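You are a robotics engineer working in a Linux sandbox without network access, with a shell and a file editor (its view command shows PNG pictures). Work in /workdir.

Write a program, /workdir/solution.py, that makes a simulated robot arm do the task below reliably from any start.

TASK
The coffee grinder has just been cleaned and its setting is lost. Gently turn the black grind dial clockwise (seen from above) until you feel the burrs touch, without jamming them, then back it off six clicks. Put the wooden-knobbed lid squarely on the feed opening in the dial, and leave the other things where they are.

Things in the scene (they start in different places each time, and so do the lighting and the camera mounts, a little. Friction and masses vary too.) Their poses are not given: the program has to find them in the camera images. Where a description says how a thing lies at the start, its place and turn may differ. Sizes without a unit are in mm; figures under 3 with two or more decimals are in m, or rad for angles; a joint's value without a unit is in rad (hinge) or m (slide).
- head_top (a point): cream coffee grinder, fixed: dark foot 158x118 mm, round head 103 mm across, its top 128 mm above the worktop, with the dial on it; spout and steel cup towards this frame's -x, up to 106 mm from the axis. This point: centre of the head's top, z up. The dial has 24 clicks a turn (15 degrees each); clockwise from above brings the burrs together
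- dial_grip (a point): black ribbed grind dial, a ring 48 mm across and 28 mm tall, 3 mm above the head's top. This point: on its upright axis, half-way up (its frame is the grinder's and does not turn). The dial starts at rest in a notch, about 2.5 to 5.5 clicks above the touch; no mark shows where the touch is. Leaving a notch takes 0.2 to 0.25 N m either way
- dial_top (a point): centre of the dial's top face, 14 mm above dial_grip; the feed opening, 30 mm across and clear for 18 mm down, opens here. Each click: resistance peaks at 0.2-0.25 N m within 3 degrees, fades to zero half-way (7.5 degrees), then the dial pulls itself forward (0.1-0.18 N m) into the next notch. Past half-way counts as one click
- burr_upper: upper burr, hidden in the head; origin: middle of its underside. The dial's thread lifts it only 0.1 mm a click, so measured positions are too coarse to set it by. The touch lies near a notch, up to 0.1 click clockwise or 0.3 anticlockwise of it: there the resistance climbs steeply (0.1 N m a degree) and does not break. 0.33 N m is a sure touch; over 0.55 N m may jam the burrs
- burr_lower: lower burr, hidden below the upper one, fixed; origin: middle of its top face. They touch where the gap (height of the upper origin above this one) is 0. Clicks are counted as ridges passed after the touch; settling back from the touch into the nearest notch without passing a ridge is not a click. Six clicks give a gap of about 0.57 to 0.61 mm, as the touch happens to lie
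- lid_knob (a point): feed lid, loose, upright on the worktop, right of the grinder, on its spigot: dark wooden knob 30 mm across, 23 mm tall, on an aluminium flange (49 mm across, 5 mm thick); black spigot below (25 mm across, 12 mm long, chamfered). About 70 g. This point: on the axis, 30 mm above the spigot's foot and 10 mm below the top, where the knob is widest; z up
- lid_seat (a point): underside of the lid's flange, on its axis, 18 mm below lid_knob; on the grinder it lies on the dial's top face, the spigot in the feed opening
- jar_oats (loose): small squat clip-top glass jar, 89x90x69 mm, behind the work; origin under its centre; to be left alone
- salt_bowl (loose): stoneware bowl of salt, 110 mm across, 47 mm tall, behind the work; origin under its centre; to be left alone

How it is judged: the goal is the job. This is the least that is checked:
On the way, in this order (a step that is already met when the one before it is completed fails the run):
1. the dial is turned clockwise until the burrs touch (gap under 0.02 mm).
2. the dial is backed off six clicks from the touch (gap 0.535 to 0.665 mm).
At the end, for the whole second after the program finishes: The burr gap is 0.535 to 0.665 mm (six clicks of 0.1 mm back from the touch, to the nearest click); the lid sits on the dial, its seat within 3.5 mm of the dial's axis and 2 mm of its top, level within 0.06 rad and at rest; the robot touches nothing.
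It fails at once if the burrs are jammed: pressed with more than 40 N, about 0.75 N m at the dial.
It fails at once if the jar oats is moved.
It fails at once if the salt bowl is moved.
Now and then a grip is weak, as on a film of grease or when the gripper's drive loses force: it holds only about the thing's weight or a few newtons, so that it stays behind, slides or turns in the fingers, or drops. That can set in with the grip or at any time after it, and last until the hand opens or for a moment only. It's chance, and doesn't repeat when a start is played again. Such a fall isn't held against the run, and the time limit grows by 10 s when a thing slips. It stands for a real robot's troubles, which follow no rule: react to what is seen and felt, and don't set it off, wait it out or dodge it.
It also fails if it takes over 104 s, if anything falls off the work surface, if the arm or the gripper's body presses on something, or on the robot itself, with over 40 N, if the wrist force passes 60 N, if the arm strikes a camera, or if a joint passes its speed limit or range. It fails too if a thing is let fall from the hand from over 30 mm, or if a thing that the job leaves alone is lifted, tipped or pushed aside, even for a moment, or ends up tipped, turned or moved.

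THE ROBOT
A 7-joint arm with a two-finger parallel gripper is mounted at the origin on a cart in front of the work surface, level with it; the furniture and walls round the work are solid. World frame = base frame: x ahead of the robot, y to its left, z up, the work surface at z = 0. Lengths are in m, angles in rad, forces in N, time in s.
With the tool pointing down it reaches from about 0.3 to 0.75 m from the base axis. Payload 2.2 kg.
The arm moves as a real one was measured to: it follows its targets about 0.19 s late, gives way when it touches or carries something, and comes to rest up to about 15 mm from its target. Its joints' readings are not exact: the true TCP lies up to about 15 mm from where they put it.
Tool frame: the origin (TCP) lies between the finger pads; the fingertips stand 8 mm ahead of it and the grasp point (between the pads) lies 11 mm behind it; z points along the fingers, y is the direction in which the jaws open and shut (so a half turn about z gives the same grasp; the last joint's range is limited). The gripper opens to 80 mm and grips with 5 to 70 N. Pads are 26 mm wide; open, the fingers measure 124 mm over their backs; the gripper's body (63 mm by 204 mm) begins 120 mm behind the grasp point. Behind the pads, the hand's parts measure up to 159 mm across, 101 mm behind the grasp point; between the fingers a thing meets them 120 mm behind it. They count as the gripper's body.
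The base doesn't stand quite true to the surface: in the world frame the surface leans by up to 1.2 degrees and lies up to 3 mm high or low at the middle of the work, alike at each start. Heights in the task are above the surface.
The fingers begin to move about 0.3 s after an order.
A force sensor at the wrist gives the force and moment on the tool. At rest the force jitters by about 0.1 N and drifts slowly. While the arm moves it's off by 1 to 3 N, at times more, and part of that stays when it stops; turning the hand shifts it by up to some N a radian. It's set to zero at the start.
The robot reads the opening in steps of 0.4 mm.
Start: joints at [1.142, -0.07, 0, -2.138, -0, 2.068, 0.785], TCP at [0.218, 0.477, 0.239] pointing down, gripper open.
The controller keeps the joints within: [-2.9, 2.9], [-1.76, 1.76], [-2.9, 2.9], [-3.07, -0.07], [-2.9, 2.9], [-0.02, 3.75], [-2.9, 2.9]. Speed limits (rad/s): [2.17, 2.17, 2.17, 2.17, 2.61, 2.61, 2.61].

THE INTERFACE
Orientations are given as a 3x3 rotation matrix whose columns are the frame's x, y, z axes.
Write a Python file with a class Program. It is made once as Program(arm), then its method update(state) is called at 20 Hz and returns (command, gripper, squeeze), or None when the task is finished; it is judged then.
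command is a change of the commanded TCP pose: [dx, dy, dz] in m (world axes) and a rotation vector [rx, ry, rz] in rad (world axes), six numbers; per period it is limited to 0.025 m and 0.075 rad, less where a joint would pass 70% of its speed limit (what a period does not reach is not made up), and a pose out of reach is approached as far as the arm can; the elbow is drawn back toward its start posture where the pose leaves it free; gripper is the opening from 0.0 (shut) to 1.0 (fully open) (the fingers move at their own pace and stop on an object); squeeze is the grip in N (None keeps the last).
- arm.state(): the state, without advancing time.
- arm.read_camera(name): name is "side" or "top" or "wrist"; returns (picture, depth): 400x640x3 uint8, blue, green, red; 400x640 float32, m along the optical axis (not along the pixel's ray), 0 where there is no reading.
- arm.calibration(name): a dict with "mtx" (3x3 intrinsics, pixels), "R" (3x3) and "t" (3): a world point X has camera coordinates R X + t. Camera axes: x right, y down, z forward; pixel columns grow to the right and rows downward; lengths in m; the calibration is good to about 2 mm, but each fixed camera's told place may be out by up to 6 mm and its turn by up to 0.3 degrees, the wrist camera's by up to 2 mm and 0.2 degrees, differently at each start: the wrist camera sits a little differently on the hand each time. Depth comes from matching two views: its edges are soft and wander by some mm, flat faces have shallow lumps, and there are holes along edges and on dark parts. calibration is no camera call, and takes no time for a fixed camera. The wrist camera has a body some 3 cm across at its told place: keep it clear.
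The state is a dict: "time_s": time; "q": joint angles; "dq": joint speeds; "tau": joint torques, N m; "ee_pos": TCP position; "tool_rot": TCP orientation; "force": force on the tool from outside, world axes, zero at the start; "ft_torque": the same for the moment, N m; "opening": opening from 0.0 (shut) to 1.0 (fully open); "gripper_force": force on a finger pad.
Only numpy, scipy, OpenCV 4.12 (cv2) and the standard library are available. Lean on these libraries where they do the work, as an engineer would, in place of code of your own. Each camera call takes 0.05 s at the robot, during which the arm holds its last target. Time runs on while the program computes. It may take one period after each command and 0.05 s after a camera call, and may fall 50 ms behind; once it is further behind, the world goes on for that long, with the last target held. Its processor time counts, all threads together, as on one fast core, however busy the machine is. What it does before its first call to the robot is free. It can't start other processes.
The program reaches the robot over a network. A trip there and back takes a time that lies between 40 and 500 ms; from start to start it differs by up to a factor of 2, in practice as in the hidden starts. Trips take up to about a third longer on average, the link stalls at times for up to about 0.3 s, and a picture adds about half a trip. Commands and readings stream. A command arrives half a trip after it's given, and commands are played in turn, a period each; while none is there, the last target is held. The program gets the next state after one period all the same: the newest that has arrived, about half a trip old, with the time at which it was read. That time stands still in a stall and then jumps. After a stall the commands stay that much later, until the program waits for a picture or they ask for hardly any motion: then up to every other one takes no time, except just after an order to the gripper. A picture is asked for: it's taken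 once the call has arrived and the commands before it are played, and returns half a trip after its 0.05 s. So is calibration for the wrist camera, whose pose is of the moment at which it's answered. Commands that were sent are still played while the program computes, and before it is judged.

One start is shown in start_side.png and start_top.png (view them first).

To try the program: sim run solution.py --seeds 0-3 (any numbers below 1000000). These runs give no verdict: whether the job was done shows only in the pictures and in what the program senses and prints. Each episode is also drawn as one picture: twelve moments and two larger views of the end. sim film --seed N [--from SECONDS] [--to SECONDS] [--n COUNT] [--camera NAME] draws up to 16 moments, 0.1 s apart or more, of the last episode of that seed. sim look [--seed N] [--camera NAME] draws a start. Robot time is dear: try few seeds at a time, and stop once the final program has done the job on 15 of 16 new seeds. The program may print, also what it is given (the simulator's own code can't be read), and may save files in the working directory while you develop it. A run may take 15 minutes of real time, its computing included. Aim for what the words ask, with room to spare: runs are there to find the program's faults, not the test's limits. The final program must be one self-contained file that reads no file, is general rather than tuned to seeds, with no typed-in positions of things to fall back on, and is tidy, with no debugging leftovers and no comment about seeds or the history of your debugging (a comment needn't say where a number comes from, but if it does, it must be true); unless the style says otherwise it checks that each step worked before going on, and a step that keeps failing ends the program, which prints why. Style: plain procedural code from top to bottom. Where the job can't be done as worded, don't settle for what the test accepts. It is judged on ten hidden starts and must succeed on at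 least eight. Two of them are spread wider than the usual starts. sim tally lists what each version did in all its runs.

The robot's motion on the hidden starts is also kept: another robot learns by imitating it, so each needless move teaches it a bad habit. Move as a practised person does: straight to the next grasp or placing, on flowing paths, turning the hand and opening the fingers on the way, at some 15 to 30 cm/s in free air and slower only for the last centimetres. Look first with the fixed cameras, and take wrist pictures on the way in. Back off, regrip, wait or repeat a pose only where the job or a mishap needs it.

View /workdir/start_side.png

View /workdir/start_top.png

```bash
cd /workdir; ls -la; sim --help; sim run --help; sim look --help; sim film --help; nproc; python3 -V
```

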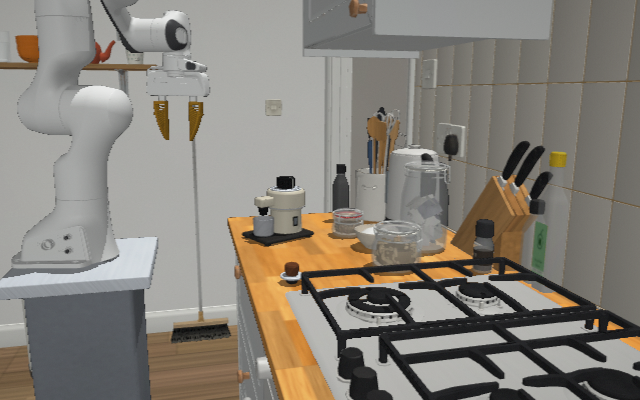

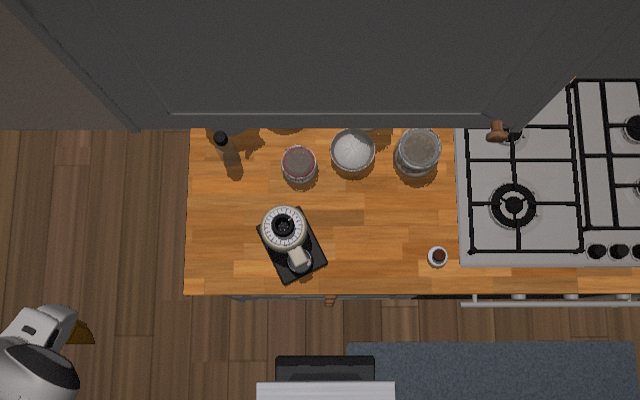

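```text
total 748
drwxr-xr-x  3 agent agent   4096 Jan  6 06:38 .
drwxr-xr-x 23 root  root    4096 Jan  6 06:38 ..
drwxr-xr-x  2 agent agent   4096 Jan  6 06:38 pics
-rw-r--r--  1 agent agent 331788 Jan  1  1970 start_side.png
-rw-r--r--  1 agent agent 417081 Jan  1  1970 start_top.png
usage: sim [-h] {run,look,film,tally} ...

positional arguments:
  {run,look,film,tally}

options:
  -h, --help            show this help message and exit
usage: sim run [-h] [--seeds SEEDS] [--film] program

positional arguments:
  program

options:
  -h, --help     show this help message and exit
  --seeds SEEDS
  --film
usage: sim look [-h] [--seed SEED] [--camera CAMERA]

options:
  -h, --help       show this help message and exit
  --seed SEED
  --camera CAMERA
usage: sim film [-h] [--seed SEED] [--from START] [--to STOP] [--n N]
                [--camera CAMERA]

options:
  -h, --help       show this help message and exit
  --seed SEED
  --from START
  --to STOP
  --n N
  --camera CAMERA
4
Python 3.13.15
```

```bash
cd /workdir; mkdir -p data; cat > cap.py <<'E'
import numpy as np, pickle, time
class Program:
    def __init__(s, arm):
        s.arm=arm
        d={}
        st=arm.state(); print(st)
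        for n in ("top","side","wrist"):
            d[n]=(arm.read_camera(n),arm.calibration(n)); print(n,arm.state()["time_s"],d[n][1])
        d['st']=st
        pickle.dump(d,open("data/cap_%d.pkl"%(time.time()*1000),"wb"))
    def update(s,st):
        return None
E
sim run cap.py --seeds 0-5; ls -la data pics
```

```text
seed 0: ran (2.25 s)
  peaks (forces smoothed over 0.04 s; joint_speed as a share of its limit): {'wrist_N': 0.06, 'joint_speed': 0.0}
  printed:
    {'time_s': 0.0, 'q': array([ 1.14196053e+00, -7.11271941e-02, -5.35596179e-05, -2.13726799e+00,
           -3.25537518e-07,  2.06806907e+00,  7.85040212e-01]), 'dq': array([-2.02678048e-03, -9.95465690e-04, -1.64498869e-03, -5.68569769e-05,
            1.26809952e-03,  3.68803974e-03,  1.30164038e-04]), 'tau': array([-4.05798829e-01, -2.71648297e+01, -4.17416842e-01,  2.24530480e+01,
            5.49475520e-01,  2.31188115e+00,  6.29730922e-03]), 'ee_pos': array([0.21852674, 0.47788739, 0.23998968]), 'tool_rot': array([[ 4.15896550e-01,  9.09411580e-01,  7.98692529e-04],
           [ 9.09409886e-01, -4.15897317e-01,  1.75509113e-03],
           [ 1.92827428e-03, -3.59746470e-06, -9.99998141e-01]]), 'force': array([0., 0., 0.]), 'ft_torque': array([-0.0043858 , -0.0028369 , -0.00659694]), 'gripper_force': 0.0, 'opening': 0.9981614906832297}
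    top 0.1833 {'mtx': array([[592.32845981,   0.        , 330.6117316 ],
           [  0.        , 592.32845981, 207.87087793],
           [  0.        ,   0.        ,   1.        ]]), 'R': array([[ 0.00265198, -0.999974  ,  0.00670602],
           [-0.98492538, -0.00377183, -0.17293863],
           [ 0.17295942, -0.0061463 , -0.98490977]]), 't': array([0.00808153, 0.5654206 , 1.33434618])}
    side 0.45 {'mtx': array([[524.61840026,   0.        , 314.85272307],
           [  0.        , 524.61840026, 198.5436633 ],
           [  0.        ,   0.        ,   1.        ]]), 'R': array([[ 0.96768107, -0.24950311, -0.03662723],
           [-0.0847951 , -0.18514758, -0.97904554],
           [ 0.23749346,  0.95050964, -0.20032045]]), 't': array([-0.51900198,  0.16083026,  1.22179697])}
    wrist 0.8833 {'mtx': array([[290.75308083,   0.        , 322.83541077],
           [  0.        , 290.75308083, 192.90073901],
           [  0.        ,   0.        ,   1.        ]]), 'R': array([[ 0.90949391, -0.41571602, -0.00101251],
           [-0.4014032 , -0.87880908,  0.25801176],
           [-0.10814942, -0.2342537 , -0.96614125]]), 't': array([-0.00459605,  0.47532772,  0.55824958])}
seed 1: ran (2.33 s)
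  peaks (forces smoothed over 0.04 s; joint_speed as a share of its limit): {'wrist_N': 0.06, 'joint_speed': 0.0}
  printed:
    {'time_s': 0.0, 'q': array([ 1.14198633e+00, -7.11035466e-02, -8.95446118e-05, -2.13729368e+00,
            6.96357747e-06,  2.06813732e+00,  7.84989210e-01]), 'dq': array([-0.00172715, -0.00023452,  0.00226421,  0.00171572,  0.0015253 ,
            0.00213275,  0.00071719]), 'tau': array([-3.96873339e-01, -2.70984156e+01, -3.85489155e-01,  2.25321066e+01,
            6.08636372e-01,  2.33738882e+00,  5.25744276e-03]), 'ee_pos': array([0.21853315, 0.47789317, 0.23997134]), 'tool_rot': array([[ 4.15862497e-01,  9.09427153e-01,  7.98428480e-04],
           [ 9.09425419e-01, -4.15863263e-01,  1.77601528e-03],
           [ 1.94719359e-03, -1.24669931e-05, -9.99998104e-01]]), 'force': array([0., 0., 0.]), 'ft_torque': array([ 0.00650993, -0.01489442,  0.00440666]), 'gripper_force': 0.0, 'opening': 0.9981614906832297}
    top 0.2083 {'mtx': array([[592.32845981,   0.        , 330.6117316 ],
           [  0.        , 592.32845981, 207.87087793],
           [  0.        ,   0.        ,   1.        ]]), 'R': array([[-0.01897165, -0.99978612,  0.00823326],
           [-0.98869279,  0.01753473, -0.1489265 ],
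           [ 0.14875028, -0.01096555, -0.98881399]]), 't': array([0.00229603, 0.53159082, 1.34338457])}
    side 0.5083 {'mtx': array([[524.61840026,   0.        , 314.85272307],
           [  0.        , 524.61840026, 198.5436633 ],
           [  0.        ,   0.        ,   1.        ]]), 'R': array([[ 0.97108983, -0.23742463, -0.02478092],
           [-0.07880529, -0.22085768, -0.97211708],
           [ 0.22533148,  0.94596587, -0.23318297]]), 't': array([-0.5247252 ,  0.13659527,  1.22788582])}
    wrist 0.95 {'mtx': array([[290.75308083,   0.        , 322.83541077],
           [  0.        , 290.75308083, 192.90073901],
           [  0.        ,   0.        ,   1.        ]]), 'R': array([[ 0.90949384, -0.41571617, -0.00101247],
           [-0.40140337, -0.87880904,  0.25801164],
           [-0.10814938, -0.23425359, -0.96614128]]), 't': array([-0.00459453,  0.4753275 ,  0.55825128])}
seed 2: ran (1.94 s)
  peaks (forces smoothed over 0.04 s; joint_speed as a share of its limit): {'wrist_N': 0.06, 'joint_speed': 0.0}
  printed:
    {'time_s': 0.0, 'q': array([ 1.14202106e+00, -7.11026634e-02, -7.29489736e-05, -2.13727040e+00,
           -2.11097932e-05,  2.06815803e+00,  7.85006406e-01]), 'dq': array([ 1.29947779e-03,  5.82995846e-04,  1.27985934e-03, -1.55062887e-03,
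            1.27236032e-03,  1.08726200e-03,  8.38134258e-05]), 'tau': array([ -0.40699696, -27.15937617,  -0.4847503 ,  22.45232359,
             0.56767038,   2.31638858,  -0.06554006]), 'ee_pos': array([0.21852109, 0.47791611, 0.23998354]), 'tool_rot': array([[ 4.15819277e-01,  9.09446878e-01,  8.39768129e-04],
           [ 9.09445088e-01, -4.15820125e-01,  1.80450031e-03],
           [ 1.99028966e-03,  1.33769841e-05, -9.99998019e-01]]), 'force': array([0., 0., 0.]), 'ft_torque': array([ 0.0016395 ,  0.00855339, -0.0046585 ]), 'gripper_force': 0.0, 'opening': 0.9981614906832297}
    top 0.1417 {'mtx': array([[592.32845981,   0.        , 330.6117316 ],
           [  0.        , 592.32845981, 207.87087793],
           [  0.        ,   0.        ,   1.        ]]), 'R': array([[-0.02907725, -0.99957151, -0.00336236],
           [-0.98531415,  0.0292284 , -0.16823115],
           [ 0.16825734, -0.00157872, -0.98574184]]), 't': array([0.01422485, 0.54960334, 1.36355183])}
    side 0.325 {'mtx': array([[524.61840026,   0.        , 314.85272307],
           [  0.        , 524.61840026, 198.5436633 ],
           [  0.        ,   0.        ,   1.        ]]), 'R': array([[ 0.9707077 , -0.23820574, -0.03137822],
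           [-0.07766741, -0.18751536, -0.97918628],
           [ 0.2273639 ,  0.95294072, -0.20052343]]), 't': array([-0.52915421,  0.17563644,  1.22558922])}
    wrist 0.6 {'mtx': array([[290.75308083,   0.        , 322.83541077],
           [  0.        , 290.75308083, 192.90073901],
           [  0.        ,   0.        ,   1.        ]]), 'R': array([[ 0.90949388, -0.41571609, -0.0010124 ],
           [-0.40140332, -0.87880908,  0.25801159],
           [-0.10814927, -0.23425358, -0.96614129]]), 't': array([-0.00459098,  0.47532487,  0.55825156])}
seed 3: ran (2.28 s)
  peaks (forces smoothed over 0.04 s; joint_speed as a share of its limit): {'wrist_N': 0.06, 'joint_speed': 0.0}
  printed:
    {'time_s': 0.0, 'q': array([ 1.14199604e+00, -7.11073062e-02, -9.87211554e-05, -2.13727333e+00,
            4.16920808e-05,  2.06812373e+00,  7.85014543e-01]), 'dq': array([ 0.00022994,  0.00098739, -0.00035241, -0.00107356,  0.00027967,
           -0.00066926, -0.00018339]), 'tau': array([-3.39569325e-01, -2.71310151e+01, -4.50076225e-01,  2.23916707e+01,
            5.65943730e-01,  2.35493700e+00,  1.91183530e-02]), 'ee_pos': array([0.21852764, 0.47790079, 0.23998158]), 'tool_rot': array([[ 4.15900093e-01,  9.09409981e-01,  7.74447868e-04],
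           [ 9.09408203e-01, -4.15900812e-01,  1.79853770e-03],
           [ 1.95770163e-03, -4.37227543e-05, -9.99998083e-01]]), 'force': array([0., 0., 0.]), 'ft_torque': array([-0.00433264, -0.00602315, -0.00921045]), 'gripper_force': 0.0, 'opening': 0.9981614906832297}
    top 0.1917 {'mtx': array([[592.32845981,   0.        , 330.6117316 ],
           [  0.        , 592.32845981, 207.87087793],
           [  0.        ,   0.        ,   1.        ]]), 'R': array([[-1.23691400e-02, -9.99923435e-01, -3.58836259e-04],
           [-9.87714964e-01,  1.22740252e-02, -1.55783500e-01],
           [ 1.55775977e-01, -1.57247997e-03, -9.87791158e-01]]), 't': array([0.00442535, 0.54663639, 1.3627798 ])}
    side 0.4833 {'mtx': array([[524.61840026,   0.        , 314.85272307],
           [  0.        , 524.61840026, 198.5436633 ],
           [  0.        ,   0.        ,   1.        ]]), 'R': array([[ 0.96966819, -0.24396238,  0.01503185],
           [-0.03982529, -0.21837044, -0.97505297],
           [ 0.24115875,  0.9448792 , -0.22146274]]), 't': array([-0.53293496,  0.12134062,  1.2276473 ])}
    wrist 0.9083 {'mtx': array([[290.75308083,   0.        , 322.83541077],
           [  0.        , 290.75308083, 192.90073901],
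           [  0.        ,   0.        ,   1.        ]]), 'R': array([[ 0.90949385, -0.41571614, -0.00101242],
           [-0.40140333, -0.87880898,  0.2580119 ],
           [-0.10814944, -0.23425385, -0.96614121]]), 't': array([-0.00459452,  0.47532695,  0.55825059])}
seed 4: ran (1.93 s)
  peaks (forces smoothed over 0.04 s; joint_speed as a share of its limit): {'wrist_N': 0.06, 'joint_speed': 0.0}
  printed:
    {'time_s': 0.0, 'q': array([ 1.14199241e+00, -7.11024603e-02, -8.02353852e-05, -2.13725264e+00,
            1.23461344e-05,  2.06812197e+00,  7.84958548e-01]), 'dq': array([-0.00057022, -0.00105677, -0.00088873,  0.00042638,  0.00106552,
            0.00016701, -0.0001887 ]), 'tau': array([ -0.38316311, -27.21312544,  -0.4743461 ,  22.46450317,
             0.53573112,   2.40382141,  -0.08162887]), 'ee_pos': array([0.21852984, 0.47790812, 0.23998851]), 'tool_rot': array([[ 4.15822951e-01,  9.09445229e-01,  8.04928390e-04],
           [ 9.09443448e-01, -4.15823730e-01,  1.80008674e-03],
           [ 1.97178862e-03, -1.64805297e-05, -9.99998056e-01]]), 'force': array([0., 0., 0.]), 'ft_torque': array([ 0.01710764, -0.01228742,  0.01837165]), 'gripper_force': 0.0, 'opening': 0.9981614906832297}
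    top 0.1417 {'mtx': array([[592.32845981,   0.        , 330.6117316 ],
           [  0.        , 592.32845981, 207.87087793],
           [  0.        ,   0.        ,   1.        ]]), 'R': array([[-0.03239253, -0.99944388,  0.00791488],
           [-0.98409792,  0.03050939, -0.17498704],
           [ 0.17464825, -0.01345729, -0.98453892]]), 't': array([0.00540312, 0.56823248, 1.32517656])}
    side 0.325 {'mtx': array([[524.61840026,   0.        , 314.85272307],
           [  0.        , 524.61840026, 198.5436633 ],
           [  0.        ,   0.        ,   1.        ]]), 'R': array([[ 0.96867684, -0.24820627,  0.00767038],
           [-0.0452252 , -0.20670435, -0.97735766],
           [ 0.2441718 ,  0.94639683, -0.2114549 ]]), 't': array([-0.53991761,  0.1487959 ,  1.21664108])}
    wrist 0.5917 {'mtx': array([[290.75308083,   0.        , 322.83541077],
           [  0.        , 290.75308083, 192.90073901],
           [  0.        ,   0.        ,   1.        ]]), 'R': array([[ 0.90949381, -0.41571623, -0.00101241],
           [-0.40140342, -0.87880895,  0.25801189],
           [-0.10814945, -0.23425383, -0.96614121]]), 't': array([-0.00459516,  0.47532808,  0.55825165])}
seed 5: ran (2.3 s)
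  peaks (forces smoothed over 0.04 s; joint_speed as a share of its limit): {'wrist_N': 0.06, 'joint_speed': 0.0}
  printed:
    {'time_s': 0.0, 'q': array([ 1.14199798e+00, -7.11298206e-02, -8.69448006e-05, -2.13731268e+00,
            1.72478818e-05,  2.06808955e+00,  7.84950733e-01]), 'dq': array([-9.82795126e-04, -1.96315720e-03,  6.75020808e-04, -8.87981687e-05,
            1.18283436e-03, -2.00678756e-03, -1.37667462e-03]), 'tau': array([ -0.35546194, -27.22925629,  -0.41347651,  22.36110069,
             0.52374654,   2.29989474,   0.03339991]), 'ee_pos': array([0.21851595, 0.47787909, 0.23997206]), 'tool_rot': array([[ 4.15819045e-01,  9.09447043e-01,  7.73503839e-04],
           [ 9.09445373e-01, -4.15819764e-01,  1.74287143e-03],
           [ 1.90668745e-03, -2.12596461e-05, -9.99998182e-01]]), 'force': array([0., 0., 0.]), 'ft_torque': array([-0.00144579,  0.00386993,  0.00620354]), 'gripper_force': 0.0, 'opening': 0.9981614906832297}
    top 0.2 {'mtx': array([[592.32845981,   0.        , 330.6117316 ],
           [  0.        , 592.32845981, 207.87087793],
           [  0.        ,   0.        ,   1.        ]]), 'R': array([[-0.0195526 , -0.99979556,  0.00515053],
           [-0.98346667,  0.01830515, -0.1801617 ],
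           [ 0.18003058, -0.008588  , -0.98362352]]), 't': array([0.00474493, 0.55613898, 1.35652472])}
    side 0.475 {'mtx': array([[524.61840026,   0.        , 314.85272307],
           [  0.        , 524.61840026, 198.5436633 ],
           [  0.        ,   0.        ,   1.        ]]), 'R': array([[ 0.9749713 , -0.21966282, -0.03433946],
           [-0.07796737, -0.19315843, -0.97806488],
           [ 0.20821154,  0.95626255, -0.20545046]]), 't': array([-0.51268948,  0.15852   ,  1.23837258])}
    wrist 0.9167 {'mtx': array([[290.75308083,   0.        , 322.83541077],
           [  0.        , 290.75308083, 192.90073901],
           [  0.        ,   0.        ,   1.        ]]), 'R': array([[ 0.90949395, -0.41571592, -0.00101229],
           [-0.40140317, -0.8788091 ,  0.25801172],
           [-0.10814919, -0.23425377, -0.96614126]]), 't': array([-0.00459205,  0.47532491,  0.55825058])}
6 run
data:
total 31520
drwxr-xr-x 2 agent agent    4096 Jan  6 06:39 .
drwxr-xr-x 4 agent agent    4096 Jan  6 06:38 ..
-rw-r--r-- 1 agent agent 5377981 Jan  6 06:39 cap_1799217548638.pkl
-rw-r--r-- 1 agent agent 5377981 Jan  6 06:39 cap_1799217550212.pkl
-rw-r--r-- 1 agent agent 5377981 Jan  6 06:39 cap_1799217551033.pkl
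-rw-r--r-- 1 agent agent 5377981 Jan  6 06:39 cap_1799217551176.pkl
-rw-r--r-- 1 agent agent 5377981 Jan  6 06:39 cap_1799217557541.pkl
-rw-r--r-- 1 agent agent 5377981 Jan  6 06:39 cap_1799217560350.pkl

pics:
total 8
drwxr-xr-x 2 agent agent 4096 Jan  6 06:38 .
drwxr-xr-x 4 agent agent 4096 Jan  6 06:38 ..
```

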